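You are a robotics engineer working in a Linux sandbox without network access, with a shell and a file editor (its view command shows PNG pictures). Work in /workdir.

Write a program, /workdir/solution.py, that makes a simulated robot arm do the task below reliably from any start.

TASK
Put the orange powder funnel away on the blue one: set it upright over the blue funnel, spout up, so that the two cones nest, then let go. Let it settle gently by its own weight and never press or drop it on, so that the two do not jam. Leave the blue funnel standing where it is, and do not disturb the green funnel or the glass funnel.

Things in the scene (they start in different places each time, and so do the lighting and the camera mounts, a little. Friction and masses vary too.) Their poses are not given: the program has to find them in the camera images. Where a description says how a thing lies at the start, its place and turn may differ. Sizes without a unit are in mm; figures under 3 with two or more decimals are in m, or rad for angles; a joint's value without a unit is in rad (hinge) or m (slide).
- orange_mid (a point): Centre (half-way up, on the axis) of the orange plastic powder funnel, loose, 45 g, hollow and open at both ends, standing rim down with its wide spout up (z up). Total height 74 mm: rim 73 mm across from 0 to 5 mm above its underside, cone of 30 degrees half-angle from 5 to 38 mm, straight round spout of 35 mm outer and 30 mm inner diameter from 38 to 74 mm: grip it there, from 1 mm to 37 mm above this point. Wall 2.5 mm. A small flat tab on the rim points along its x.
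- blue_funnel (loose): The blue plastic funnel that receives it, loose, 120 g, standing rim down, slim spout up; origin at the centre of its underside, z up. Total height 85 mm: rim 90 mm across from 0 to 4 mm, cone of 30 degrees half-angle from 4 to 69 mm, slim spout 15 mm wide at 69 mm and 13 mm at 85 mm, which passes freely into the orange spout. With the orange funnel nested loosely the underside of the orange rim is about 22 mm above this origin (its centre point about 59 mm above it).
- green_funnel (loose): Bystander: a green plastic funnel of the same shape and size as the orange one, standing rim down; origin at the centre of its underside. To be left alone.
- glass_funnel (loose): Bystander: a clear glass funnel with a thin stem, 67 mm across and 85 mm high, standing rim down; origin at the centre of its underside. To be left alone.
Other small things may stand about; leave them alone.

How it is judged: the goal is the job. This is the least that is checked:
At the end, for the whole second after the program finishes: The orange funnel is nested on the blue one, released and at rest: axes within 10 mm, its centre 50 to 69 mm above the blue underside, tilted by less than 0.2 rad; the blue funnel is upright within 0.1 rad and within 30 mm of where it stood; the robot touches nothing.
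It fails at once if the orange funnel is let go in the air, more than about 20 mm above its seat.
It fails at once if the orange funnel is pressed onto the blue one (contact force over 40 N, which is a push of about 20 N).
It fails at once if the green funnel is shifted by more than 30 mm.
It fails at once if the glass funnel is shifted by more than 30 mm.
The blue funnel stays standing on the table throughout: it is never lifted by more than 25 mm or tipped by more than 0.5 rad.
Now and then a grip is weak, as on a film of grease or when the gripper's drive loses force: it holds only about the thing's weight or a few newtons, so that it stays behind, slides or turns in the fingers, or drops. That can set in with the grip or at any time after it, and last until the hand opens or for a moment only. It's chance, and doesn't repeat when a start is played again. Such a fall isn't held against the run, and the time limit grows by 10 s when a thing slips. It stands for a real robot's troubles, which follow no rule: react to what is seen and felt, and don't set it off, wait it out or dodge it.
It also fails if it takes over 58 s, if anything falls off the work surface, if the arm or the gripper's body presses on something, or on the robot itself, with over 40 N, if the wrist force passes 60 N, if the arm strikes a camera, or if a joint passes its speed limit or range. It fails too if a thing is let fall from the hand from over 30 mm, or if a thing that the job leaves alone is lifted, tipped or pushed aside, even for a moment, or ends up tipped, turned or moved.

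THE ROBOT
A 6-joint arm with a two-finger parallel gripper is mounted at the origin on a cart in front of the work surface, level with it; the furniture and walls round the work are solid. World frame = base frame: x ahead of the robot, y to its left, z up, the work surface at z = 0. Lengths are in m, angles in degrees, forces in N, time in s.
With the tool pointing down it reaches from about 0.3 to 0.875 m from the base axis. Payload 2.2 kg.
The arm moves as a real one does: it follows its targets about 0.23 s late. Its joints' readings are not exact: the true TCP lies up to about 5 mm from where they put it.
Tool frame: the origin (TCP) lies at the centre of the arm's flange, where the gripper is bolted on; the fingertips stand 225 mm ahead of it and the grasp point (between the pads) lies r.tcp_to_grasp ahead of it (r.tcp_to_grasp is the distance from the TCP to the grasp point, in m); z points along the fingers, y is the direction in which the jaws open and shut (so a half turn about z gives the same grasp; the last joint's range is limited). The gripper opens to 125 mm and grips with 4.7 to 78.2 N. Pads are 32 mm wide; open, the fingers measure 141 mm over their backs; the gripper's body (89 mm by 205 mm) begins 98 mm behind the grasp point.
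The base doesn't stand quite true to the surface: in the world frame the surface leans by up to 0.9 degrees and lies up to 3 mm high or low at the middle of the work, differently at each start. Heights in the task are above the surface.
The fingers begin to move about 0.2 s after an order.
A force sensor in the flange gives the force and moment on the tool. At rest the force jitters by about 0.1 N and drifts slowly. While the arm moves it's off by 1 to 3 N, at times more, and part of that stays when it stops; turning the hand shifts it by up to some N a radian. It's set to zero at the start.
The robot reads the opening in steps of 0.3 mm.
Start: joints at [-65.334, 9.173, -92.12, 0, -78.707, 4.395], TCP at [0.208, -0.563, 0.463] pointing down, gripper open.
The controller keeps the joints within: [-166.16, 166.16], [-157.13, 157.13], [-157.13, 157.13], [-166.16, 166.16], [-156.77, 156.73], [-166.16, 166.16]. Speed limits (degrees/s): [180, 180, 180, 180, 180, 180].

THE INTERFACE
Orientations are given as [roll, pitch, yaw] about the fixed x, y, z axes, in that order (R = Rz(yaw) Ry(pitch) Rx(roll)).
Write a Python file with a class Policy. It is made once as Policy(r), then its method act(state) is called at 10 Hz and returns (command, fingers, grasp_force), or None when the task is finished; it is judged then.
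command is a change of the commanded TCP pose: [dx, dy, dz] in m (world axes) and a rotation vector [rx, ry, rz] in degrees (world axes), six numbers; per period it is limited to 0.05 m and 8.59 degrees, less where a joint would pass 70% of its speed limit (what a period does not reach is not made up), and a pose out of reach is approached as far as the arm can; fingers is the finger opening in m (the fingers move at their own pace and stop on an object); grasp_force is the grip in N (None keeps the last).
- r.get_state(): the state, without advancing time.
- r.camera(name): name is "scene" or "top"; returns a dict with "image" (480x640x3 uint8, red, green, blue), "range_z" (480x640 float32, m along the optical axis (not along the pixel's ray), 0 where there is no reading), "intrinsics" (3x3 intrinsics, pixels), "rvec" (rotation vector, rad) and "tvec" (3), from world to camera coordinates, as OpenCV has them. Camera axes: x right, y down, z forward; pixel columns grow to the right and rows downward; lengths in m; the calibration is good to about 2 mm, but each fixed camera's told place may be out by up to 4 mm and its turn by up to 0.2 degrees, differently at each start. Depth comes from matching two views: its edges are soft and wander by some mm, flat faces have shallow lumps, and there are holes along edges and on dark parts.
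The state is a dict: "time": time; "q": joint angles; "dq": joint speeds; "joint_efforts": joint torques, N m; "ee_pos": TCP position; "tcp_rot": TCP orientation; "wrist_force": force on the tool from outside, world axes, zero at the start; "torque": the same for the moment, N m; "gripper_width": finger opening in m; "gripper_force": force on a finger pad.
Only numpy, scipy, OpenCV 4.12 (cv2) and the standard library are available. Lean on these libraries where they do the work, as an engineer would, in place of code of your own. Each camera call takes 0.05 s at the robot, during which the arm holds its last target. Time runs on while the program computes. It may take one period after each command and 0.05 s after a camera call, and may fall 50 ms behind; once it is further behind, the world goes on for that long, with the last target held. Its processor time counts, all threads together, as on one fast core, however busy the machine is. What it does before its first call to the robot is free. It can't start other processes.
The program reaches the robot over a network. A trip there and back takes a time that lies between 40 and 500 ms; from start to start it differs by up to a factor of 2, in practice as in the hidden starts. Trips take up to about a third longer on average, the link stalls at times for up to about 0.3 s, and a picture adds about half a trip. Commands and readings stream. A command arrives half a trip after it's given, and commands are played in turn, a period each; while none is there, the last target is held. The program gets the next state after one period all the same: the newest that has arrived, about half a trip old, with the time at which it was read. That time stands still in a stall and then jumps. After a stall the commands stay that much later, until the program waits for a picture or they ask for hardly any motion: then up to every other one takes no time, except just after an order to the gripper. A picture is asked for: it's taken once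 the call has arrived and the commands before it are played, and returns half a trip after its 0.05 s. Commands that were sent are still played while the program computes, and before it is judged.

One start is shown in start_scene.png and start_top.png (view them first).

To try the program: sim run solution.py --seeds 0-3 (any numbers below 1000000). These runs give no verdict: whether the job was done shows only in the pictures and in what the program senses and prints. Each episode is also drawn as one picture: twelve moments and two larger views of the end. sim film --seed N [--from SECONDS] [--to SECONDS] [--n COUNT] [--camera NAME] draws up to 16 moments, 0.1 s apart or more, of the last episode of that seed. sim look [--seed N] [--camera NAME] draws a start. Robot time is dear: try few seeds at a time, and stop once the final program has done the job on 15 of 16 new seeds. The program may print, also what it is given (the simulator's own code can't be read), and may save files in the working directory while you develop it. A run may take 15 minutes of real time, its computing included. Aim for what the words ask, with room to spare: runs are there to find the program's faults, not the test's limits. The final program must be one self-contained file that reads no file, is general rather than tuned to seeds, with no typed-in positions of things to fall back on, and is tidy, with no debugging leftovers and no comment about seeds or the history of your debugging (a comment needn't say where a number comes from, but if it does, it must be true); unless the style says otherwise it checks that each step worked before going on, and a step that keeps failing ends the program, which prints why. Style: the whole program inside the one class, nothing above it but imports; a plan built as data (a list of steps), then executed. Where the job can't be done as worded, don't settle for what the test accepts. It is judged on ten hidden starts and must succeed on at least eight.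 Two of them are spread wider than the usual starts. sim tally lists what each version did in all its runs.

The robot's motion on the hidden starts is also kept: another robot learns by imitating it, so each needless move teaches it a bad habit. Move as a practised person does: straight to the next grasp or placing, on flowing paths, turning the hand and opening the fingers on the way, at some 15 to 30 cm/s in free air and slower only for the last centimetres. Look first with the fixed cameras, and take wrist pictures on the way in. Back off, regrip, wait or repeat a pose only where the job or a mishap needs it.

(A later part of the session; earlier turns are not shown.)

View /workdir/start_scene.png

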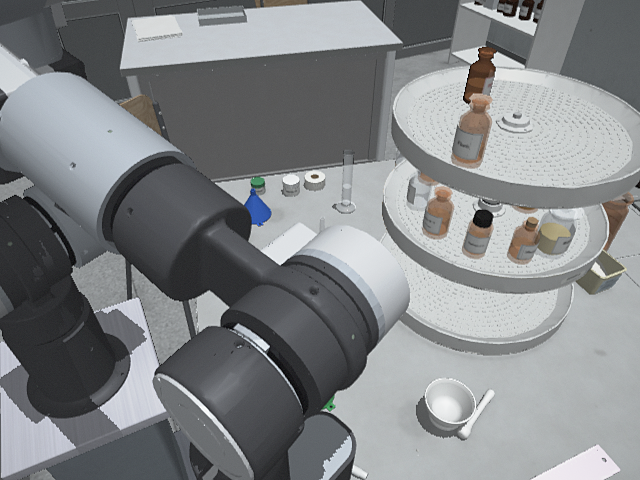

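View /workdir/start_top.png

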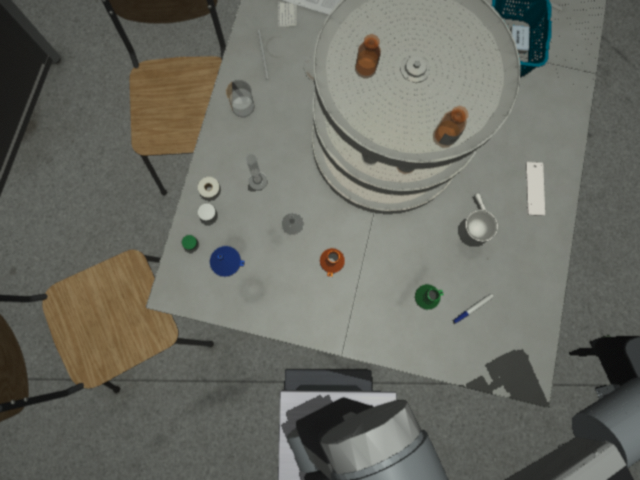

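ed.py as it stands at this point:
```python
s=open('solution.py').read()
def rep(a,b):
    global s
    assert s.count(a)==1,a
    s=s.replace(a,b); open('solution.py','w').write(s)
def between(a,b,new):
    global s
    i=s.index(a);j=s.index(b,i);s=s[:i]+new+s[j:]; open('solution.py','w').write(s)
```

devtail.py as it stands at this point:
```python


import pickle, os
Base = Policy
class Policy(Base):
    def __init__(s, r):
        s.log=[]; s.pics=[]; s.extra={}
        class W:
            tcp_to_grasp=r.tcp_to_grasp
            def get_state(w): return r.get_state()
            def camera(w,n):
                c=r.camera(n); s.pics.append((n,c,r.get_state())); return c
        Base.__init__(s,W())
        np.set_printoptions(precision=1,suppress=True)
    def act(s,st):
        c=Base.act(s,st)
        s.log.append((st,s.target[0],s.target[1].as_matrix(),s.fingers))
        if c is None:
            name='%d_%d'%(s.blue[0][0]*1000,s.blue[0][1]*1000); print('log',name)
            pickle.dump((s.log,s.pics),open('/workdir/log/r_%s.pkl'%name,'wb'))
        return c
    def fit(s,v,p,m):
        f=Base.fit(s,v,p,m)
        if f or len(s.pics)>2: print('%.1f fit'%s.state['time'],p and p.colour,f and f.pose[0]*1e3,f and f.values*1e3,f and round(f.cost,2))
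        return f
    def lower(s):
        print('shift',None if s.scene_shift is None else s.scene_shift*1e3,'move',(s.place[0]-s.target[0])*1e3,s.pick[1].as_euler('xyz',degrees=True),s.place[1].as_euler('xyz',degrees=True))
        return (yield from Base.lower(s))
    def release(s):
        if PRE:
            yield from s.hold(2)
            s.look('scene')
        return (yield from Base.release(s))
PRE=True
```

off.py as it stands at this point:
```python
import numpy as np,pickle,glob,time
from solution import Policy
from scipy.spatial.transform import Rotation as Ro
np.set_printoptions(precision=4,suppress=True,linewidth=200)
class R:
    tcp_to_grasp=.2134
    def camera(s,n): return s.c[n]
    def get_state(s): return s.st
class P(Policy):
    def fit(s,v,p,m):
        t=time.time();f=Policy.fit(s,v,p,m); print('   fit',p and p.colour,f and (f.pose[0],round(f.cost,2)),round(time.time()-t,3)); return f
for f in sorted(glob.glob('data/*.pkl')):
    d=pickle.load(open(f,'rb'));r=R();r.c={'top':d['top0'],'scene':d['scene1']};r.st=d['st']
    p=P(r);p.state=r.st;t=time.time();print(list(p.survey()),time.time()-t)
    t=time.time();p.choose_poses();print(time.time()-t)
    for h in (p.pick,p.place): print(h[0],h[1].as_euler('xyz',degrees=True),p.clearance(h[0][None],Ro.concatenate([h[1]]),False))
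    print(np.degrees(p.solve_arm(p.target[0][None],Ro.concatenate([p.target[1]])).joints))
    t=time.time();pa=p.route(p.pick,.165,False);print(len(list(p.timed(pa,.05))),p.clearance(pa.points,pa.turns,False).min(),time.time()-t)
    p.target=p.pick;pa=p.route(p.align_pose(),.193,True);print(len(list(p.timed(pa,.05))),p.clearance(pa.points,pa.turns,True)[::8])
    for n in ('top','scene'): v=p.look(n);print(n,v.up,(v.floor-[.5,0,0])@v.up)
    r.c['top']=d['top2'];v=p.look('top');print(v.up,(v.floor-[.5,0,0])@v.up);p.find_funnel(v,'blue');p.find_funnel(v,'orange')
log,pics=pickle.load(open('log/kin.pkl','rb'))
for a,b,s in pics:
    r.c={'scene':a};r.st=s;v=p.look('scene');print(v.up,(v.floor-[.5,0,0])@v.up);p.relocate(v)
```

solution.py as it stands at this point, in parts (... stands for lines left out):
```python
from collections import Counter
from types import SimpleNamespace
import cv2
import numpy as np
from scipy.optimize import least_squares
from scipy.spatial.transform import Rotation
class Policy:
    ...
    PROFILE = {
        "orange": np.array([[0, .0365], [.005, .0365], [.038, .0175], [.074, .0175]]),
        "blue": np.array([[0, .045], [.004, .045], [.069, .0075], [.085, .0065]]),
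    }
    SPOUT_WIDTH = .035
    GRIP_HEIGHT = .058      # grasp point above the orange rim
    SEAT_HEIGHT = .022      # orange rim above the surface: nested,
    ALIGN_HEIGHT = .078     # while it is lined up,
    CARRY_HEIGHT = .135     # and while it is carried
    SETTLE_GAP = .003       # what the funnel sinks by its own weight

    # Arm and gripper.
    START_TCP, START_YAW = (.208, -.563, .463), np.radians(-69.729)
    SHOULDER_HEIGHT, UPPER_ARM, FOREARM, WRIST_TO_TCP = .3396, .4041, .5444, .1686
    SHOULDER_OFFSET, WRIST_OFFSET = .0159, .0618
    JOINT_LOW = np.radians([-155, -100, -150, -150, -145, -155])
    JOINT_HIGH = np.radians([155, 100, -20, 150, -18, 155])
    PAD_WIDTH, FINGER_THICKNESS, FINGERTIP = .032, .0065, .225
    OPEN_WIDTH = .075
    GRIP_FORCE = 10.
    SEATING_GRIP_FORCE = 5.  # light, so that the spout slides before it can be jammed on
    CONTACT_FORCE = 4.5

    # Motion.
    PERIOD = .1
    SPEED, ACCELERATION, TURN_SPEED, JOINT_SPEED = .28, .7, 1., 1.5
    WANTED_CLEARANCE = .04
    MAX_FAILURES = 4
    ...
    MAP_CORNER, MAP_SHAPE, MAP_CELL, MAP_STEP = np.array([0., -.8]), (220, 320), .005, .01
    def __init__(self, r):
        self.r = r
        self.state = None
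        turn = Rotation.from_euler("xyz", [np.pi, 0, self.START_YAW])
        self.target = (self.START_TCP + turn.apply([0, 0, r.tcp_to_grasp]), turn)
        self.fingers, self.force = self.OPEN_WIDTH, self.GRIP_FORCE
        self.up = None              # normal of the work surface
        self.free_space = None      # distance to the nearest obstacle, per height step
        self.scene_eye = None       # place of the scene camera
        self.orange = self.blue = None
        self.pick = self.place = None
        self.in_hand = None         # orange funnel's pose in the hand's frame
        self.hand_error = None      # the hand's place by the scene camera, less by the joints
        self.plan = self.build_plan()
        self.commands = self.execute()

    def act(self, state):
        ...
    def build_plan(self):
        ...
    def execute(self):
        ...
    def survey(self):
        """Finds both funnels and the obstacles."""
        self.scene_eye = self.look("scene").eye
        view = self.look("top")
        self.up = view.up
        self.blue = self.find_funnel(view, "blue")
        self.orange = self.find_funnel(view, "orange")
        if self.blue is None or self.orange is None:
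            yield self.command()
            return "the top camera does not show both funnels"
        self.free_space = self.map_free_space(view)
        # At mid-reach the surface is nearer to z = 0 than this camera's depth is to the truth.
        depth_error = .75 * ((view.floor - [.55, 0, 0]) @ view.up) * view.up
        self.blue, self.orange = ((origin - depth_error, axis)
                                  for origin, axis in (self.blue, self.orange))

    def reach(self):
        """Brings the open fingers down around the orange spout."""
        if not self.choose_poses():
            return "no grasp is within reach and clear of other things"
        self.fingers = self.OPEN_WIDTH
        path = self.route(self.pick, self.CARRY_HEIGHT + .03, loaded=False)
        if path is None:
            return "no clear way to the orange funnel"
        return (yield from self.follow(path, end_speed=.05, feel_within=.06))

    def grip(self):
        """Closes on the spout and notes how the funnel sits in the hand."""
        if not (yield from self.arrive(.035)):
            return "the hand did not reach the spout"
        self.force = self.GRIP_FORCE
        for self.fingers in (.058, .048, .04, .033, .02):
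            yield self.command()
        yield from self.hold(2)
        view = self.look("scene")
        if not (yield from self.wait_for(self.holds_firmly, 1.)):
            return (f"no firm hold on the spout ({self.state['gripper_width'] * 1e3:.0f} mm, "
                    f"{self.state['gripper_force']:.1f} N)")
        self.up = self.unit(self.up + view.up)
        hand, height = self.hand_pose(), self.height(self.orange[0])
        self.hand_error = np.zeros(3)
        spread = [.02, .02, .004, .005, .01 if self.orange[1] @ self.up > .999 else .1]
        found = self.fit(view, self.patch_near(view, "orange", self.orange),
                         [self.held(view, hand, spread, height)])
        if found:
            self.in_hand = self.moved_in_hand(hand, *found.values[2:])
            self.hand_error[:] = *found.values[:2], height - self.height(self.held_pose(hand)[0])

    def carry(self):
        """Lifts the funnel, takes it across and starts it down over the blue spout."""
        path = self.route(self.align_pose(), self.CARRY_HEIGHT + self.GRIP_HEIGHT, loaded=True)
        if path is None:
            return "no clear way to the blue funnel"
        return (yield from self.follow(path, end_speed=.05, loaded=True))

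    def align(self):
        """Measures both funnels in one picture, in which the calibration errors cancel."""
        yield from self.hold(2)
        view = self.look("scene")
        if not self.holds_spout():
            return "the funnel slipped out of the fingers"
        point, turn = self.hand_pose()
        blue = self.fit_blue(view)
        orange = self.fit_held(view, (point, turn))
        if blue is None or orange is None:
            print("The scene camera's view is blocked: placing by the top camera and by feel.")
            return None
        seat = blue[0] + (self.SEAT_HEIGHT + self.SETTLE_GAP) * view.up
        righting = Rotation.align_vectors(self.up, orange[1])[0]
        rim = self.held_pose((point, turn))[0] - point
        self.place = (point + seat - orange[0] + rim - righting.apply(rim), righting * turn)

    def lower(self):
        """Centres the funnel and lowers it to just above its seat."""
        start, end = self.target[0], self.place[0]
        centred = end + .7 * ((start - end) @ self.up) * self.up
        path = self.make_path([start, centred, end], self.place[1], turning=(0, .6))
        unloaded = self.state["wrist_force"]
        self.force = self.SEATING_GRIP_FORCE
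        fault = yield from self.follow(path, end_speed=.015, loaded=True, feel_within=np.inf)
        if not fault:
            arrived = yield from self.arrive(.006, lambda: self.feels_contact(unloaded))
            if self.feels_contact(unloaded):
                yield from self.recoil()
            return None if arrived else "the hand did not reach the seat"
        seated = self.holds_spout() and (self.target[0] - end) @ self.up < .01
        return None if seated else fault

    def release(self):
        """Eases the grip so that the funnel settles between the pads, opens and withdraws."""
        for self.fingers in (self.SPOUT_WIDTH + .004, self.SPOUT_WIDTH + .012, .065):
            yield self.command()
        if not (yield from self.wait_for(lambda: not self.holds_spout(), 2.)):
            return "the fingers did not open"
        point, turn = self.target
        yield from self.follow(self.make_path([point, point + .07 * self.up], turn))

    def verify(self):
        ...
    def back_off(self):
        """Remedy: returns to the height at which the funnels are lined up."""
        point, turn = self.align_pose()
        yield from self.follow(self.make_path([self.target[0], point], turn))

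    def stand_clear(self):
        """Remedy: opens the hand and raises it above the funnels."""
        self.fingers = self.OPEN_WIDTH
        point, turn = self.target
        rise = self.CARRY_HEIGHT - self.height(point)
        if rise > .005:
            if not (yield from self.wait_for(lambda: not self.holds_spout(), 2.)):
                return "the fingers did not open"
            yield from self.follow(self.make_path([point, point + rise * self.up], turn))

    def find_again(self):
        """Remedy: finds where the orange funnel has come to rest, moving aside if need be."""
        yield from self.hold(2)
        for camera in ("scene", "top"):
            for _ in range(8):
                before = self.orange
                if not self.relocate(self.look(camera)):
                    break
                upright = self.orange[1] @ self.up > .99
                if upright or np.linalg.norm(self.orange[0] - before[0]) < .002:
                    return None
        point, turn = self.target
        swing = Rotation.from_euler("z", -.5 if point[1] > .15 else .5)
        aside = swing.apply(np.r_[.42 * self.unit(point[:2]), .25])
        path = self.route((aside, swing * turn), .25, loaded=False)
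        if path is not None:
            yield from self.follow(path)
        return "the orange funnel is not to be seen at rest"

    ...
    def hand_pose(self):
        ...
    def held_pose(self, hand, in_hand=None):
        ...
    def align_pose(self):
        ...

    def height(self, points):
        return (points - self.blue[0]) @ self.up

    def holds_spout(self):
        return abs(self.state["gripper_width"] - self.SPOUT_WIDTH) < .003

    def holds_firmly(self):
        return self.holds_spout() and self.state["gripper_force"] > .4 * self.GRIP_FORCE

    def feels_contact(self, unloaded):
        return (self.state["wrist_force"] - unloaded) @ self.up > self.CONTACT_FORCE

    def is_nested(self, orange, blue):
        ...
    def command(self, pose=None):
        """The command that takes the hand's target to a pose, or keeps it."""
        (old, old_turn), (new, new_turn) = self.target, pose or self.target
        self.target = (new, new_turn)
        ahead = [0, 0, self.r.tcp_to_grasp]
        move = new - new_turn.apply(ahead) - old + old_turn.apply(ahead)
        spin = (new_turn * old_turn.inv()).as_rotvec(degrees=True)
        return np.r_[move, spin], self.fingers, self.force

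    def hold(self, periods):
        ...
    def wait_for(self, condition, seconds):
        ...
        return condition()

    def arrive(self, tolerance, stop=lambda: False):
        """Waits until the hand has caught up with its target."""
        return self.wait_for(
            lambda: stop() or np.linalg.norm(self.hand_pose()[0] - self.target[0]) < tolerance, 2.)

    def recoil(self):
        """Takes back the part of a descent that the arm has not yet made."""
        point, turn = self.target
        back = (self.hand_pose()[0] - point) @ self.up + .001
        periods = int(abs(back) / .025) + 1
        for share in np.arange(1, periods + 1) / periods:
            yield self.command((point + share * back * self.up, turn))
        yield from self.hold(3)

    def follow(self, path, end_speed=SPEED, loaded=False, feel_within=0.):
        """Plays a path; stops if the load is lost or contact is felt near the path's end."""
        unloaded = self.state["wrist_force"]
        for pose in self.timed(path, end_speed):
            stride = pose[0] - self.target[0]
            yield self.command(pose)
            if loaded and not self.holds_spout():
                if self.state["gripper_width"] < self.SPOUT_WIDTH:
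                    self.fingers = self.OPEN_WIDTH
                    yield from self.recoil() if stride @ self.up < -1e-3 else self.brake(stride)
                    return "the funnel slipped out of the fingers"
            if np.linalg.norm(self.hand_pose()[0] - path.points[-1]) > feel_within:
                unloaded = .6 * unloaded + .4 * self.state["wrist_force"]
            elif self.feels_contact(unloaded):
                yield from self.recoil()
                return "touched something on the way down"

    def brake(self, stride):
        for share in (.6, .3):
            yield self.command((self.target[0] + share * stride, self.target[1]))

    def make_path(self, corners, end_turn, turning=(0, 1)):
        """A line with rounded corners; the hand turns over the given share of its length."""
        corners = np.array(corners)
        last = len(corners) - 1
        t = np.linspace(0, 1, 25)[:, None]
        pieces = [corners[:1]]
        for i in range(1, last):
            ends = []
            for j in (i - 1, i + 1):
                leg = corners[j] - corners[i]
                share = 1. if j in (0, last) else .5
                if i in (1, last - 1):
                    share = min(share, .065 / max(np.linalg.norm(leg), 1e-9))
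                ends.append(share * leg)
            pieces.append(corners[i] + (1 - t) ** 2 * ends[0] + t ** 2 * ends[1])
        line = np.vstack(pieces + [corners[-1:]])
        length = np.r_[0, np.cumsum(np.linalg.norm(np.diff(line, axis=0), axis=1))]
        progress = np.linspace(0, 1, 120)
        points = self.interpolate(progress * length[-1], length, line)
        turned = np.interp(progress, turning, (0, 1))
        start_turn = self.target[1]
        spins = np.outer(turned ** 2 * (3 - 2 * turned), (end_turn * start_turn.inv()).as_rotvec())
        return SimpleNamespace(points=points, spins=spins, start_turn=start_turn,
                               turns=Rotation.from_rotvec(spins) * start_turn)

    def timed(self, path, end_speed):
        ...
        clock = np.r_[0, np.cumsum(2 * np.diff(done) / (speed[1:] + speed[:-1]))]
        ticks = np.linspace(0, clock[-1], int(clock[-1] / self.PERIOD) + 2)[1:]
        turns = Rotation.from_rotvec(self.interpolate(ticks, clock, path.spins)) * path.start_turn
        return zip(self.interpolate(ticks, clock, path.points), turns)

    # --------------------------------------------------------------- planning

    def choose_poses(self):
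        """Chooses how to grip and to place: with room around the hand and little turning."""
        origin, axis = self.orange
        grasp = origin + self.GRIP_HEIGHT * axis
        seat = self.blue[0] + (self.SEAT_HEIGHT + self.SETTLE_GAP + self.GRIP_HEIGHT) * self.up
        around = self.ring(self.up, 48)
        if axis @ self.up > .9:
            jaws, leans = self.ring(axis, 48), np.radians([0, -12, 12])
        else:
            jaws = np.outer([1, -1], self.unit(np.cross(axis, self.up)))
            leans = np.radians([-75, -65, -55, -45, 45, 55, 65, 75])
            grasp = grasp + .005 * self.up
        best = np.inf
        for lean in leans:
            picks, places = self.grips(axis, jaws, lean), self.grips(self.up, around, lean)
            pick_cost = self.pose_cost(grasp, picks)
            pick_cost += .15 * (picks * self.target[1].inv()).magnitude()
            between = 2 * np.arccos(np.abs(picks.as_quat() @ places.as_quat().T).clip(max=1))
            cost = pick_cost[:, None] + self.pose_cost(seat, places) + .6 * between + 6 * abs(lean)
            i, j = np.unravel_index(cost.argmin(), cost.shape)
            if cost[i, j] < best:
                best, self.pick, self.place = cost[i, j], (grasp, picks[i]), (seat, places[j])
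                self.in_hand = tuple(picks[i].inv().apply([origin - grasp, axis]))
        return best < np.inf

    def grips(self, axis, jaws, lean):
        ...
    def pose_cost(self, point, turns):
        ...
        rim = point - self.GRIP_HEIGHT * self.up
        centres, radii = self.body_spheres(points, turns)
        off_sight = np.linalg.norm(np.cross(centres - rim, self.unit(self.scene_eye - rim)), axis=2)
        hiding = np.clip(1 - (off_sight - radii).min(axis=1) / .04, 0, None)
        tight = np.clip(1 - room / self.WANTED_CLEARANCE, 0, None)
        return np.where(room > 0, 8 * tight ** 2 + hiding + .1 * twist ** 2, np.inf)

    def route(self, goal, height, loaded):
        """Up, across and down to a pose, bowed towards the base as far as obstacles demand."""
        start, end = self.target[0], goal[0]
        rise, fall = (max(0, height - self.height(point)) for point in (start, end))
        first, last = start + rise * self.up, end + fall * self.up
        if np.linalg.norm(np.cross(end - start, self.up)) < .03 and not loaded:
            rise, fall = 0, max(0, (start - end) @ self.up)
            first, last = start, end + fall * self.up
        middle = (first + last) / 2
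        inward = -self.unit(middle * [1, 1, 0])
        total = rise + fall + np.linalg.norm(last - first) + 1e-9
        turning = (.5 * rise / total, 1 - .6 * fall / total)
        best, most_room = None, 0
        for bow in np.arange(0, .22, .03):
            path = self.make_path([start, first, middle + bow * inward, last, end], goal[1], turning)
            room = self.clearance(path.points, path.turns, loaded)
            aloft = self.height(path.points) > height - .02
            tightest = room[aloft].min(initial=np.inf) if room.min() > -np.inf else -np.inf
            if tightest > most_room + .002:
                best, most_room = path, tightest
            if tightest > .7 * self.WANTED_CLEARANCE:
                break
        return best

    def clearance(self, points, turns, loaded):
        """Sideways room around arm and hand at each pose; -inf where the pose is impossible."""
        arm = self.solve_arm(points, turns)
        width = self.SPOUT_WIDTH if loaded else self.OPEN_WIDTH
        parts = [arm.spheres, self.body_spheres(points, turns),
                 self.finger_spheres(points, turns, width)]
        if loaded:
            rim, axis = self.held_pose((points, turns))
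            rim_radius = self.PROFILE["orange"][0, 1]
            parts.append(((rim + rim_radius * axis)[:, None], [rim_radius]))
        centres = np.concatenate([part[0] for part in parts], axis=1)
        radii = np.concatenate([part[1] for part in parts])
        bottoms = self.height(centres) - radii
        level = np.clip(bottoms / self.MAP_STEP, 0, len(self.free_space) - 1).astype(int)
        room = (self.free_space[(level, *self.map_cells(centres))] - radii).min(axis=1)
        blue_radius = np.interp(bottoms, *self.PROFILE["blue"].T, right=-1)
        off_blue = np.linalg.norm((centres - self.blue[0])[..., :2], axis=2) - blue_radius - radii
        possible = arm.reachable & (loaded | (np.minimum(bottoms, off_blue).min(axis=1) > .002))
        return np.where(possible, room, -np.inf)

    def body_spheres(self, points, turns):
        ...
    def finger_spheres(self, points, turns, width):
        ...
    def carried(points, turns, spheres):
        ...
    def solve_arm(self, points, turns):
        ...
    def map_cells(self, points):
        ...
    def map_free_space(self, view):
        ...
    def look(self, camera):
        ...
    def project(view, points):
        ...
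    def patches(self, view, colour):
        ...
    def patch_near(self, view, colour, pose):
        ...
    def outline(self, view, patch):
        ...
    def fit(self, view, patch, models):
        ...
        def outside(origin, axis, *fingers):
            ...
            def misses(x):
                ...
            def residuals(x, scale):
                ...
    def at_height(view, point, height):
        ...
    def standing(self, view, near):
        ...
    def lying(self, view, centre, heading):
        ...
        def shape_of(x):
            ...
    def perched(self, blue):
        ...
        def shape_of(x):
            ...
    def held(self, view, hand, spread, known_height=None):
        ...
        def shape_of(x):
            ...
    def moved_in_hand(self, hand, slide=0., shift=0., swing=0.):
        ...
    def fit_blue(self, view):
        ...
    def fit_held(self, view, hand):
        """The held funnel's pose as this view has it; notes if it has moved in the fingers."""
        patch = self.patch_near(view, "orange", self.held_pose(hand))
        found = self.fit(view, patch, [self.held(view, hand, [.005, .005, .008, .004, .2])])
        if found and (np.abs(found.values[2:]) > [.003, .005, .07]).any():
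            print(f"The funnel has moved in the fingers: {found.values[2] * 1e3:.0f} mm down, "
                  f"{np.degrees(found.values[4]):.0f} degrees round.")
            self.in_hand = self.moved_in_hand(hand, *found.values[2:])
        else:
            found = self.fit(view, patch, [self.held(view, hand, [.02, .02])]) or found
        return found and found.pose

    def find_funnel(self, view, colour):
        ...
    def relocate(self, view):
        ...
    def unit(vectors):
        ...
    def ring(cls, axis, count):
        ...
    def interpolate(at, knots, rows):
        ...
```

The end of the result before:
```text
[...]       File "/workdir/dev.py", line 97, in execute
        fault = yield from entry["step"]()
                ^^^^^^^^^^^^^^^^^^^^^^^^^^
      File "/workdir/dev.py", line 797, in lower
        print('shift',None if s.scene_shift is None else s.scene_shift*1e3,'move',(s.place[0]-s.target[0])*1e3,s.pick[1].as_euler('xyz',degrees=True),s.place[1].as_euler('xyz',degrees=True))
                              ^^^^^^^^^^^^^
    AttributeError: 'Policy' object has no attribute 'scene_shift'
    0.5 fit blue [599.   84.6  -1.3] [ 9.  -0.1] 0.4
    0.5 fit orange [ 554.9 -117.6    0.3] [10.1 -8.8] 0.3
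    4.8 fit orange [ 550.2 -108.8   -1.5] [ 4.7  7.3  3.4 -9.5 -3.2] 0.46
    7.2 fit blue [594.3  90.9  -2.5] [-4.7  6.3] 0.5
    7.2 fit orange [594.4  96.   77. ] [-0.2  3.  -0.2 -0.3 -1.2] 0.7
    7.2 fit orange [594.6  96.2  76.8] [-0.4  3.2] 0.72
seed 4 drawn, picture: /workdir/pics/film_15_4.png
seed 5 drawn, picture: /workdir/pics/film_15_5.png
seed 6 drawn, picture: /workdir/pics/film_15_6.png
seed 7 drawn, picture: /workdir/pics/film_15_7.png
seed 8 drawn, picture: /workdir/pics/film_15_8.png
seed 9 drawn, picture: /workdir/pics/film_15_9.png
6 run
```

```bash
cd /workdir; python3 - <<'E'
from ed import *
rep('''        self.plan = self.build_plan()''','''        self.aim = np.zeros(3)      # how far off centre earlier grips were seen to be
        self.plan = self.build_plan()''')
rep('''            self.in_hand = self.moved_in_hand(hand, *found.values[2:])
            self.hand_error''','''            self.in_hand = self.moved_in_hand(hand, *found.values[2:])
            self.aim += found.values[3] * np.cross(self.up, hand[1].apply([0, 1, 0])) * -1
            self.hand_error''')
rep("found.values[3] * np.cross(self.up, hand[1].apply([0, 1, 0])) * -1","found.values[3] * np.cross(self.up, hand[1].apply([0, 1, 0]))")
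rep('''        origin, axis = self.orange
        grasp = origin + self.GRIP_HEIGHT * axis
        seat = self.blue[0] + (self.SEAT_HEIGHT + self.SETTLE_GAP + self.GRIP_HEIGHT) * self.up
''','''        origin, axis = self.orange[0] + self.aim, self.orange[1]
        grasp = origin + self.GRIP_HEIGHT * axis
        seat = (self.blue[0] + self.aim
                + (self.SEAT_HEIGHT + self.SETTLE_GAP + self.GRIP_HEIGHT) * self.up)
''')
import numpy as np
print(np.cross([0,0,1],[0,-1,0]))  # must be tool x = +x for yaw 0
t=open('devtail.py').read()
t=t.replace("'shift',None if s.scene_shift is None else s.scene_shift*1e3","'err',s.hand_error*1e3")
t=t.replace("            s.look('scene')\n","            v=s.look('scene');b=s.fit_blue(v);o=s.fit_held(v,s.hand_pose());print('PRE',b and o and (o[0]-b[0])*1e3)\n")
open('devtail.py','w').write(t)
E
cat solution.py devtail.py > dev.py;  sim run dev.py --seeds 7-8
```

```text
[1 0 0]
seed 7: ran (11.42 s, 0.12 s of it while the program computed)
  peaks (forces smoothed over 0.04 s; joint_speed as a share of its limit): {'wrist_N': 2.74, 'joint_speed': 0.18}
  printed:
    0.5 fit blue [558.3  61.8   5. ] [ 7.3 -1.4] 0.35
    0.5 fit orange [ 422.2 -204.5    0. ] [ 4.  -8.2] 0.39
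    4.1 fit orange [ 423.8 -202.3   -3.3] [1.3 2.5 2.4 0.4 0. ] 0.31
    6.8 fit blue [556.   61.6   1.3] [-2.3 -0.3] 0.73
    6.8 fit orange [559.6  65.4  77.7] [ 0.   3.2  3.   0.6 -0.6] 0.46
    6.8 fit orange [558.   62.8  80.6] [-1.2  0.2] 0.44
    err [1.3 2.5 1.7] move [ -1.9  -1.9 -52.3] [-179.1    0.5  -67.5] [-179.2    0.5  -67.5]
    8.5 fit blue [556.4  62.6   1.2] [-1.9  0.8] 0.5
    8.5 fit orange [557.4  62.5  24.2] [ 0.1  2.1  2.7  0.  12.5] 0.55
    8.5 fit orange [556.   60.6  26.8] [-0.9 -0.5] 0.45
    PRE [-0.4 -2.  25.6]
    10.1 fit blue [556.7  62.8   1.2] [-1.6  1. ] 0.46
    10.1 fit orange [557.   62.3  22.5] [  0.4  -0.2  -0.7  -2.1 -12.2] 0.45
    The orange funnel is nested on the blue one.
    log 558_61
seed 8: ran (14.28 s, 0.12 s of it while the program computed)
  peaks (forces smoothed over 0.04 s; joint_speed as a share of its limit): {'wrist_N': 2.95, 'joint_speed': 0.27}
  printed:
    0.7 fit blue [ 412.9 -204.9    0.8] [ 3.1 -7.7] 0.38
    0.7 fit orange [374.8 237.6   0.7] [4.9 6.2] 0.18
    6.0 fit orange [377.7 235.4   4.8] [ 6.  -1.5  2.9 -3.3  0.7] 0.47
    9.3 fit blue [ 417.  -205.6    5.4] [ 4.1 -0.6] 0.56
    9.3 fit orange [ 418.  -204.3   83.3] [1.1 2.2 1.1 0.  7.7] 0.4
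    9.3 fit orange [ 417.5 -204.9   84.4] [1.  1.7] 0.38
    err [ 6.  -1.5  2.2] move [ -0.1   0.1 -52.4] [-180.     0.2   15. ] [179.9   0.2  15. ]
    11.0 fit blue [ 417.2 -205.5    5.4] [ 4.3 -0.6] 0.62
    11.0 fit orange [ 417.4 -207.1   30.3] [ 1.5  0.   0.6  0.1 -1.7] 0.43
    11.0 fit orange [ 417.3 -207.3   31. ] [ 1.4 -0.2] 0.42
    PRE [ 0.2 -1.9 25.6]
    12.9 fit blue [ 417.  -205.6    5.6] [ 4.2 -0.6] 0.57
    12.9 fit orange [ 417.5 -205.6   26.8] [  0.4  -0.1  -0.8  -3.1 -28.8] 0.53
    The orange funnel is nested on the blue one.
    log 412_-204
seed 7 drawn, picture: /workdir/pics/film_17_7.png
seed 8 drawn, picture: /workdir/pics/film_17_8.png
2 run
```

```bash
cd /workdir; python3 - <<'E'
from ed import *
rep('''cancel."""
        yield from self.hold(2)''','''cancel."""
        yield from self.hold(3)''')
E
cat > inj.py <<'E'
Dev = Policy
class Policy(Dev):
    done=False; k=None; mask=False
    def act(s,st):
        if s.mask:
            if st['gripper_width']<.03: s.mask=False
            elif st['gripper_width']>.035: st=dict(st,gripper_width=.035)
        c=Dev.act(s,st)
        if s.k is not None and c is not None:
            s.k+=1
            if AT<=s.k<AT+LEN: s.mask=True; c=(c[0],.037,c[2])
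        return c
    def carry(s):
        if not s.done:
            s.done=True
            p,t=s.target
            if MODE=='drop': s.k=0
            if MODE=='shift':
                s.fingers=.042; yield from s.hold(4)
                yield from s.follow(s.make_path([p,p+[0,0,.009]],t*Rotation.from_euler('y',.22))); yield from s.hold(3)
                s.fingers=.02; yield from s.hold(8)
            if MODE=='lie':
                yield from s.follow(s.make_path([p,p+[0,0,.03]],t))
                yield from s.follow(s.make_path([p+[0,0,.03],p+[0,0,.003]],t*Rotation.from_euler('y',AT),(0,.7))); yield from s.hold(4)
                s.fingers=.1; yield from s.hold(6)
                yield from s.follow(s.make_path([s.target[0],p+[0,0,.13]],t,(.3,1)))
                return 'injected'
        return (yield from Dev.carry(s))
E
mk(){ (cat solution.py devtail.py inj.py; echo "MODE,AT,LEN=$1") > dev.py; sim run dev.py --seeds $2; }
mk "'drop',1,6" 4; mk "'drop',11,3" 6; mk "'shift',0,0" 5; mk "'lie',-1.15,0" 9
```

```text
seed 4: ran (18.32 s, 0.25 s of it while the program computed)
  peaks (forces smoothed over 0.04 s; joint_speed as a share of its limit): {'wrist_N': 3.52, 'joint_speed': 0.27}
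  printed:
    0.4 fit blue [479.9 -10.8  -1.6] [ 6.4 -1.6] 0.42
    0.4 fit orange [618.3 271.6  -3.7] [10.5  6.1] 0.58
    6.0 fit orange [618.4 274.4   2.3] [-3.4  5.1 -0.3  4.2  1.7] 0.38
    7.3 s: carry failed: the funnel slipped out of the fingers
    7.7 fit blue [480.6 -10.5   4.7] [0.6 0.3] 0.52
    7.7 fit orange [617.4 273.7   2.2] [ 7.5 23.9] 1.07
    10.9 fit orange [615.7 274.1   2.6] [-1.   5.1 -0.3 -4.1 -1. ] 0.27
    13.7 fit blue [480.4 -10.9   4.8] [ 0.5 -0.2] 0.6
    13.7 fit orange [482.3 -10.3  83.2] [ 2.4 -0.9 -0.1 -0.6 11.6] 0.41
    13.7 fit orange [482.1 -10.5  83.1] [ 2.3 -1. ] 0.43
    err [-1.   5.1 -1.3] move [ -1.    0.2 -52.1] [-179.9    0.6   30. ] [-179.9    0.5   30. ]
    15.4 fit blue [480.6 -10.5   4.9] [0.6 0.2] 0.61
    15.4 fit orange [480.7 -11.7  30.7] [ 2.2 -2.1 -0.2 -0.1  3.6] 0.39
    15.4 fit orange [480.7 -11.6  30.5] [ 2.3 -1.9] 0.4
    PRE [ 0.2 -1.  25.6]
    16.9 fit blue [480.6 -10.3   4.6] [0.7 0.4] 0.68
    16.9 fit orange [481.  -10.3  25.9] [  0.1  -0.1  -0.6  -6.8 -18.4] 0.35
    The orange funnel is nested on the blue one.
    log 479_-10
seed 4 drawn, picture: /workdir/pics/film_18_4.png
1 run
seed 6: ran (16.45 s, 0.28 s of it while the program computed)
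  peaks (forces smoothed over 0.04 s; joint_speed as a share of its limit): {'wrist_N': 3.18, 'joint_speed': 0.16}
  printed:
    0.4 fit blue [567.3 129.6   4.6] [7.5 3.2] 0.48
    0.4 fit orange [ 555.  -252.1    4.5] [  9.4 -11.2] 0.41
    4.4 fit orange [ 555.6 -249.8    3.7] [ 7.1  2.3  2.3 -6.4 -4.4] 0.43
    6.3 s: carry failed: the funnel slipped out of the fingers
    6.7 fit blue [568.1 132.4   4.3] [0.8 2.8] 0.44
    6.7 fit orange [577.6 -92.8   3.6] [ 8.5 14.2] 0.45
    9.3 fit orange [577.4 -93.    3.8] [5.7 2.9 2.3 0.9 1.8] 0.56
    11.8 fit blue [568.2 132.7   4.1] [0.9 3.1] 0.54
    11.8 fit orange [567.3 133.3  82.3] [-1.8  1.6  0.4 -0.3 12.5] 0.72
    11.8 fit orange [567.  133.1  82.7] [-1.6  1.3] 0.71
    err [5.7 2.9 1.5] move [  2.   -0.8 -52.2] [179.9   0.6 -22.5] [179.9   0.6 -22.5]
    13.4 fit blue [568.8 133.9   3.8] [1.4 4.3] 0.8
    13.4 fit orange [568.9 132.9  29.2] [-1.5  1.4  0.2 -1.1 23.3] 0.44
    13.4 fit orange [568.7 132.7  29.4] [-1.5  1.2] 0.45
    PRE [-0.1 -1.1 25.6]
    15.1 fit blue [568.7 133.8   4.1] [1.4 4.2] 0.8
    15.1 fit orange [568.8 133.7  25.1] [-0.2 -0.  -1.  13.7 -4.9] 0.62
    The orange funnel is nested on the blue one.
    log 567_129
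seed 6 drawn, picture: /workdir/pics/film_19_6.png
1 run
seed 5: ran (14.8 s, 0.13 s of it while the program computed)
  peaks (forces smoothed over 0.04 s; joint_speed as a share of its limit): {'wrist_N': 3.22, 'joint_speed': 0.19}
  printed:
    0.8 fit blue [550.5 134.4   3.5] [9.  2.2] 0.46
    0.8 fit orange [ 475.4 -100.8    0.6] [ 7.8 -7. ] 0.23
    5.0 fit orange [480.9 -98.4  -4.2] [4.4 3.7 4.2 1.7 0.7] 0.5
    9.8 fit blue [553.4 137.4  -1.5] [2.9 2.9] 0.57
    9.8 fit orange [546.2 151.7  68.6] [  -1.1    4.     9.8   -1.7 -211.2] 0.77
    The funnel has moved in the fingers: 10 mm down, -12 degrees round.
    err [4.4 3.7 3.6] move [ -1.8  -2.6 -42.4] [-179.6    0.6  -52.5] [-179.6  -11.5  -52.6]
    11.8 fit blue [553.5 138.7  -1.2] [3.  4.3] 0.89
    11.8 fit orange [553.  136.7  24.7] [-1.2  3.  -0.3 -1.   5.4] 0.57
    11.8 fit orange [553.2 137.   24.3] [-1.3  3.8] 0.6
    PRE [-0.2 -1.7 25.6]
    13.4 fit blue [553.4 138.3  -1.1] [3.  3.8] 0.89
    13.4 fit orange [553.9 137.6  19.6] [ 0.5 -0.5 -1.3 -7.2 -6.5] 0.7
    The orange funnel is nested on the blue one.
    log 550_134
seed 5 drawn, picture: /workdir/pics/film_20_5.png
1 run
seed 9: stopped at 6.05 s: the arm or the gripper's body pressed on something with over 40 N (arm wrist2 on carousel_c5) (6.05 s, 0.13 s of it while the program computed)
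  peaks (forces smoothed over 0.04 s; joint_speed as a share of its limit): {'wrist_N': 4.13, 'joint_speed': 0.27}
  printed:
    0.5 fit blue [599.   84.6  -1.3] [ 9.  -0.1] 0.4
    0.5 fit orange [ 554.9 -117.6    0.3] [10.1 -8.8] 0.3
    4.8 fit orange [ 550.1 -108.9   -1.3] [ 4.7  7.2  3.5 -9.6 -2.8] 0.48
seed 9 drawn, picture: /workdir/pics/film_21_9.png
1 run
```

```bash
cd /workdir; cat > off3.py <<'E'
exec(open('off.py').read().split('class P(')[0])
import warnings
for f in sorted(glob.glob('data/*.pkl')):
    d=pickle.load(open(f,'rb'));r=R();r.c={'top':d['top0'],'scene':d['scene1']};r.st=d['st']
    p=Policy(r);p.state=r.st;list(p.survey());p.choose_poses();v=p.look('top');t0=(p.place[0]+[0,0,.1],p.place[1])
    mid=(p.orange[0]+p.blue[0])/2;print(f,mid,p.blue[0]);out=[]
    for h in range(0,360,30):
        o,a=p.lying(v,mid,np.radians(h))[0](np.zeros(3));o=o+(.0365-p.height(o))*p.up
        p.orange=(o,a);p.target=t0
        if not p.choose_poses(): out.append('%d:none'%h);continue
        a=p.route(p.pick,.165,False);p.target=p.pick;b=p.route(p.align_pose(),.193,True)
        out.append('%d:%s%s'%(h,'R' if a else '-','C' if b else '-'))
    print(*out)
# upright coverage
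for y in np.arange(.5,-.51,-.05):
    row=''
    for x in np.arange(.3,.72,.02):
        q=Policy(r);q.state=r.st
        for k in ('up','free_space','scene_eye','blue'): setattr(q,k,getattr(p,k))
        q.blue=(np.array([.42,-.03,0]),p.up);o=np.array([x,y,0.]);q.orange=(o-q.height(o)*q.up,p.up)
        if not q.choose_poses(): row+='  . ';continue
        a=q.route(q.pick,.165,False);q.target=q.pick;b=q.route(q.align_pose(),.193,True)
        row+='%3d '%(1e3*min(q.clearance(a.points,a.turns,False).min(),q.clearance(b.points,b.turns,True).min())) if a and b else '  X '
    print('%5.2f'%y,row)
E
OMP_NUM_THREADS=1 python3 off3.py
```

```text
data/0_884.pkl [0.4527 0.2166 0.    ] [ 0.4446  0.122  -0.0011]
0:RC 30:RC 60:RC 90:RC 120:RC 150:R- 180:none 210:none 240:none 270:RC 300:none 330:none
data/1_886.pkl [ 0.5714 -0.1505  0.0001] [ 0.5904 -0.2438  0.0003]
0:none 30:none 60:none 90:RC 120:RC 150:none 180:-C 210:none 240:none 270:none 300:none 330:none
data/2_883.pkl [ 0.5238 -0.1519 -0.0007] [ 0.4811 -0.3562 -0.0005]
0:none 30:none 60:none 90:RC 120:RC 150:RC 180:-- 210:RC 240:RC 270:RC 300:none 330:none
data/3_882.pkl [ 0.5651 -0.0727  0.0004] [0.6212 0.0776 0.0017]
0:none 30:none 60:none 90:R- 120:-- 150:R- 180:-- 210:RC 240:RC 270:none 300:none 330:none
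 0.50 193 193 178 158 138 120 103  83  64  48  37  30  18   9  11  20  31  38  38  38  42 
 0.45 193 188 168 147 127 107  87  67  47  27  10  -4 -18 -31 -26 -15   0  -1  -1   3   1 
 0.40 176 160 146 134 122 107  87  67  47  27   7  -9 -25 -31 -22 -11 -31 -36   .   .   . 
 0.35 147 130 114 102  86  73  62  58  56  49  38  28  21  18   6 -11 -25 -31   .   .   . 
 0.30 127 109  90  73  57  41  27  17  13  13  14  23  34  42  37  25  18  14  14  14  12 
 0.25 117  96  76  57  36  16  -3 -18 -36 -31 -31 -18   1  20  21  12   8   8 -11 -31 -21 
 0.20 116  96  76  56  36  16  -3 -18 -36 -36 -36 -22  -4  13  -6 -26 -36 -36 -29 -10  -1 
 0.15 126 106  90  71  51  38  27  16   6   4   5  12  23  22   3 -11 -25 -25 -15   0  17 
 0.10 144 128 111  95  79  66  55  45  41  41  42  46  56  41  37  28  24  24  28  33  30 
 0.05 173 157 142 130 118 107  99  95  91  91  92  96  89  78  71  59  41  33  21   9   0 
 0.00 194 192 181 170 159 154 149 150 142 142 130 111  91  73  53  37  31  11  -7   .   . 
-0.05 184 184 184 193 193 173 151 155 160 140 120 100  77  60  40  26   6 -11   .   .   . 
-0.10 177 177 177 177 177 175 158 128 152 132 112  92  72  52  32  16  -3   .   .   .   . 
-0.15 165 165 164 160 156 160 143 118  98 117  97  77  60  40  30  10  -9   .   .   .   . 
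-0.20 124 120 116 114 112 114 118 109 119 104  84  64  44  24  33  14  -3   .   .   .   . 
-0.25  76  70  66  64  68  68  72  81  93  90  70  55  35  72  53  33  14  -5   .   .   . 
-0.30  37  24  16  14  18  29  39  42  66  79  63  51  37  23  31  28  24  16   1   .   . 
-0.35  18  -1 -21 -31 -22 -11   6  25  41  57  43  25   9  -4 -14 -18 -21 -14  -4   5   1 
-0.40  37  18   2 -11 -26 -36 -18  -3  16  36  28   8 -11 -31   .   .   .   .   . -25 -31 
-0.45  53  38  29  13  -1 -10  -9   2  18  38  39  21   4 -15 -31   .   .   .   .   .  -1 
-0.50  86  74  62  50  43  39  39  34  48  64  58  39  26  14   6   3   0   0   7  18  30
```

```bash
cd /workdir; python3 - <<'E'
from ed import *
rep('''    GRIP_FORCE = 10.
    SEATING_GRIP_FORCE = 5.  # light''','''    GRIP_FORCE = 7.         # light''')
rep('self.fingers, self.force = self.OPEN_WIDTH, self.GRIP_FORCE','self.fingers = self.OPEN_WIDTH')
rep('self.fingers, self.force\n','self.fingers, self.GRIP_FORCE\n')
rep('        self.force = self.GRIP_FORCE\n','')
rep('        self.force = self.SEATING_GRIP_FORCE\n','')
rep('''    SETTLE_GAP =''','''    CLEAR_HEIGHT = .165     # grasp point above the surface while the empty hand travels
    SETTLE_GAP =''')
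rep('-150, -145, -155]','-150, -148, -155]')
rep('        self.pick = self.place = None\n','        self.pick = self.place = None\n')
between('        if not self.choose_poses():','        return (yield from self.follow(path, end_speed=.05, feel','''        self.fingers = self.OPEN_WIDTH
        for self.pick, self.place, self.in_hand in self.grasp_options():
            path = self.route(self.target, self.pick, self.CLEAR_HEIGHT, loaded=False)
            if path and self.carry_route(self.pick):
    ''')
rep('''            return (yield from self.follow(path, end_speed=.05, feel_within=.06))
''','''                return (yield from self.follow(path, end_speed=.05, feel_within=.06))
        return "no grasp is within reach and clear of other things"
''')
rep('self.route(self.align_pose(), self.CARRY_HEIGHT + self.GRIP_HEIGHT, loaded=True)','self.carry_route(self.target)')
rep('''        path = self.make_path([start, centred, end], self.place[1], turning=(0, .6))''','''        path = self.make_path(self.target, self.place, via=[centred], turning=(0, .6))''')
rep('''        point, turn = self.target
        yield from self.follow(self.make_path([point, point + .07 * self.up], turn))
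''','''        yield from self.rise(.07)
''')
rep('''        point, turn = self.align_pose()
        yield from self.follow(self.make_path([self.target[0], point], turn))
''','''        yield from self.follow(self.make_path(self.target, self.align_pose()))
''')
between('''        point, turn = self.target
        rise =''','''    def find_again''','''        short = self.CARRY_HEIGHT - self.height(self.target[0])
        if short > .005:
            if not (yield from self.wait_for(lambda: not self.holds_spout(), 2.)):
                return "the fingers did not open"
            yield from self.rise(short)

''')
rep('self.route((aside, swing * turn), .25','self.route(self.target, (aside, swing * turn), .25')
rep('''    def recoil(self):''','''    def rise(self, distance):
        point, turn = self.target
        return self.follow(self.make_path(self.target, (point + distance * self.up, turn)))

    def recoil(self):''')
rep('''            if loaded and not self.holds_spout():
                if self.state["gripper_width"] < self.SPOUT_WIDTH:
                    self.fingers = self.OPEN_WIDTH
                    yield from self.recoil() if stride @ self.up < -1e-3 else self.brake(stride)
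                    return "the funnel slipped out of the fingers"
''','''            if loaded and self.lost_spout():
                self.fingers = self.OPEN_WIDTH
                yield from self.recoil() if stride @ self.up < -1e-3 else self.brake(stride)
                return "the funnel slipped out of the fingers"
''')
rep('''    def holds_firmly''','''    def lost_spout(self):
        return self.state["gripper_width"] < self.SPOUT_WIDTH - .003

    def holds_firmly''')
rep('def make_path(self, corners, end_turn, turning=(0, 1)):','def make_path(self, start, goal, via=(), turning=(0, 1)):')
rep('corners = np.array(corners)','corners = np.array([start[0], *via, goal[0]])')
between('        start_turn = self.target[1]','    def timed','''        spins = np.outer(turned ** 2 * (3 - 2 * turned), (goal[1] * start[1].inv()).as_rotvec())
        return SimpleNamespace(points=points, spins=spins, start_turn=start[1],
                               turns=Rotation.from_rotvec(spins) * start[1])

''')
rep('''    def choose_poses(self):
        """Chooses how to grip and to place: with room around the hand and little turning."""''','''    def grasp_options(self):
        """(pick, place, pose in the hand): first those with room around and little turning."""''')
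rep('[-75, -65, -55, -45, 45, 55, 65, 75]','[-87, -78, -68, -56, -45, 45, 56, 68, 78, 87]')
rep('        best = np.inf\n        for lean','        options = []\n        for lean')
between('            i, j = np.unravel_index','    def grips','''            for j, i in enumerate(cost.argmin(axis=0)):
                if cost[i, j] < np.inf:
                    options.append((cost[i, j], picks[i], places[j]))
        for _, pick, place in sorted(options, key=lambda option: option[0])[:80]:
            yield (grasp, pick), (seat, place), tuple(pick.inv().apply([origin - grasp, axis]))

''')
between('    def route(self','    def clearance','''    def carry_route(self, start):
        height = self.CARRY_HEIGHT + self.GRIP_HEIGHT
        return self.route(start, self.align_pose(), height, loaded=True)

    def route(self, start, goal, height, loaded):
        """Up, across and down to a pose, bowed towards the base as far as obstacles demand."""
        if np.linalg.norm(np.cross(goal[0] - start[0], self.up)) < .03 and not loaded:
            height = min(height, self.height(start[0]))
        rise, fall = (max(0, height - self.height(pose[0])) for pose in (start, goal))
        first, last = start[0] + rise * self.up, goal[0] + fall * self.up
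        middle = (first + last) / 2
        inward = -self.unit(middle * [1, 1, 0])
        total = rise + fall + np.linalg.norm(last - first) + 1e-9
        turning = (.5 * rise / total, 1 - .6 * fall / total)
        best, most_room = None, 0
        for bow in np.arange(0, .22, .03):
            path = self.make_path(start, goal, [first, middle + bow * inward, last], turning)
            room = self.clearance(path.points, path.turns, loaded)
            if not room.min() > min(0, room[0], room[-1]) - .01:
                continue
            room_aloft = room[self.height(path.points) > height - .02].min(initial=np.inf)
            if room_aloft > most_room + .002:
                best, most_room = path, room_aloft
            if room_aloft > .7 * self.WANTED_CLEARANCE:
                break
        return best

''')
t=open('inj.py').read()
t=t.replace("s.make_path([p,p+[0,0,.009]],t*Rotation.from_euler('y',.22))","s.make_path(s.target,(p+[0,0,.009],t*Rotation.from_euler('y',.22)))")
t=t.replace("s.follow(s.make_path([p,p+[0,0,.03]],t))","s.rise(.03)")
t=t.replace("s.make_path([p+[0,0,.03],p+[0,0,.003]],t*Rotation.from_euler('y',AT),(0,.7))","s.make_path(s.target,(p+[0,0,.003],t*Rotation.from_euler('y',AT)),(),(0,.7))")
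t=t.replace("s.make_path([s.target[0],p+[0,0,.13]],t,(.3,1))","s.make_path(s.target,(p+[0,0,.13],t),(),(.3,1))")
open('inj.py','w').write(t)
E
cat > off3.py <<'E'
exec(open('off.py').read().split('class P(')[0])
def ok(p):
    t=time.time();c=next(p.reach(),None);return c is not None,time.time()-t
for f in sorted(glob.glob('data/*.pkl')):
    d=pickle.load(open(f,'rb'));r=R();r.c={'top':d['top0'],'scene':d['scene1']};r.st=d['st']
    p=Policy(r);p.state=r.st;list(p.survey());print(ok(p));v=p.look('top');t0=(p.place[0]+[0,0,.1],p.place[1])
    mid=(p.orange[0]+p.blue[0])/2;print(f,mid,p.blue[0]);out=[]
    for h in range(0,360,30):
        o,a=p.lying(v,mid,np.radians(h))[0](np.zeros(3));o=o+(.0365-p.height(o))*p.up
        p.orange=(o,a);p.target=t0
        out.append('%d:%d(%.1f)'%(h,*ok(p)))
    print(*out)
for y in np.arange(.5,-.51,-.05):
    row=''
    for x in np.arange(.28,.72,.02):
        q=Policy(r);q.state=r.st
        for k in ('up','free_space','scene_eye','blue'): setattr(q,k,getattr(p,k))
        q.blue=(np.array([.42,-.03,0]),p.up);o=np.array([x,y,0.]);q.orange=(o-q.height(o)*q.up,p.up)
        a=ok(q)[0];q.orange,q.blue=q.blue,q.orange;b=ok(q)[0]
        row+=' '+'.o'[a]+'.b'[b]
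    print('%5.2f'%y,row)
E
OMP_NUM_THREADS=1 timeout 900 python3 off3.py
```

```text
(True, 0.021029949188232422)
data/0_884.pkl [0.4527 0.2166 0.    ] [ 0.4446  0.122  -0.0011]
0:1(0.0) 30:1(0.0) 60:1(0.0) 90:1(0.0) 120:1(0.0) 150:1(0.2) 180:1(0.0) 210:0(0.0) 240:0(0.0) 270:1(0.0) 300:0(0.0) 330:0(0.0)
(True, 0.02071237564086914)
data/1_886.pkl [ 0.5714 -0.1505  0.0001] [ 0.5904 -0.2438  0.0003]
0:0(0.0) 30:0(0.0) 60:0(0.0) 90:1(0.1) 120:1(0.0) 150:1(0.0) 180:1(0.4) 210:0(0.0) 240:0(0.0) 270:0(0.0) 300:0(0.0) 330:0(0.0)
(True, 0.020670175552368164)
data/2_883.pkl [ 0.5238 -0.1519 -0.0007] [ 0.4811 -0.3562 -0.0005]
0:0(0.0) 30:0(0.0) 60:0(0.0) 90:1(0.1) 120:1(0.0) 150:1(0.0) 180:1(0.5) 210:1(0.1) 240:1(0.0) 270:1(0.0) 300:0(0.0) 330:0(0.0)
(True, 0.02815985679626465)
data/3_882.pkl [ 0.5651 -0.0727  0.0004] [0.6212 0.0776 0.0017]
0:0(0.0) 30:0(0.0) 60:0(0.0) 90:1(0.1) 120:1(0.1) 150:1(0.1) 180:1(0.4) 210:1(0.0) 240:1(0.1) 270:0(0.0) 300:0(0.0) 330:0(0.0)
 0.50  ob ob ob ob ob ob ob ob ob ob ob ob ob ob ob ob ob ob ob ob ob ob
 0.45  ob ob ob ob ob ob ob ob ob ob ob ob ob ob ob ob ob ob ob ob ob ob
 0.40  ob ob ob ob ob ob ob ob ob ob ob ob ob ob ob ob ob ob ob .. .. ..
 0.35  ob ob ob ob ob ob ob ob ob ob ob ob ob ob ob ob ob ob ob .. .. ..
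 0.30  ob ob ob ob ob ob ob ob ob ob ob ob ob ob ob ob ob ob ob ob ob ob
 0.25  ob ob ob ob ob ob ob ob ob ob ob ob ob ob ob ob ob ob ob ob ob ob
 0.20  ob ob ob ob ob ob ob ob ob ob ob ob ob ob ob ob ob ob ob ob ob ob
 0.15  ob ob ob ob ob ob ob ob ob ob ob ob ob ob ob ob ob ob ob ob ob ob
 0.10  ob ob ob ob ob ob ob ob ob ob ob ob ob ob ob ob ob ob ob ob ob ob
 0.05  ob ob ob ob ob ob ob ob ob ob ob ob ob ob ob ob ob ob ob ob ob ob
 0.00  ob ob ob ob ob ob ob ob ob ob ob ob ob ob ob ob ob ob ob ob .. ..
-0.05  ob ob ob ob ob ob ob ob ob ob ob ob ob ob ob ob ob ob ob .. .. ..
-0.10  ob ob ob ob ob ob ob ob ob ob ob ob ob ob ob ob ob ob .. .. .. ..
-0.15  ob ob ob ob ob ob ob ob ob ob ob ob ob ob ob ob ob ob .. .. .. ..
-0.20  ob ob ob ob ob ob ob ob ob ob ob ob ob ob ob ob ob ob .. .. .. ..
-0.25  ob ob ob ob ob ob ob ob ob ob ob ob ob ob ob ob ob ob ob .. .. ..
-0.30  ob ob ob ob ob ob ob ob ob ob ob ob ob ob ob ob ob ob ob ob .. ..
-0.35  ob ob ob ob ob ob ob ob ob ob ob ob ob ob ob ob ob ob ob ob ob ob
-0.40  ob ob ob ob ob ob ob ob ob ob ob ob ob ob ob .. .. .. .. .. ob ob
-0.45  ob ob ob ob ob ob ob ob ob ob ob ob ob ob ob ob .. .. .. .. .. ob
-0.50  ob ob ob ob ob ob ob ob ob ob ob ob ob ob ob ob ob ob ob ob ob ob
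```

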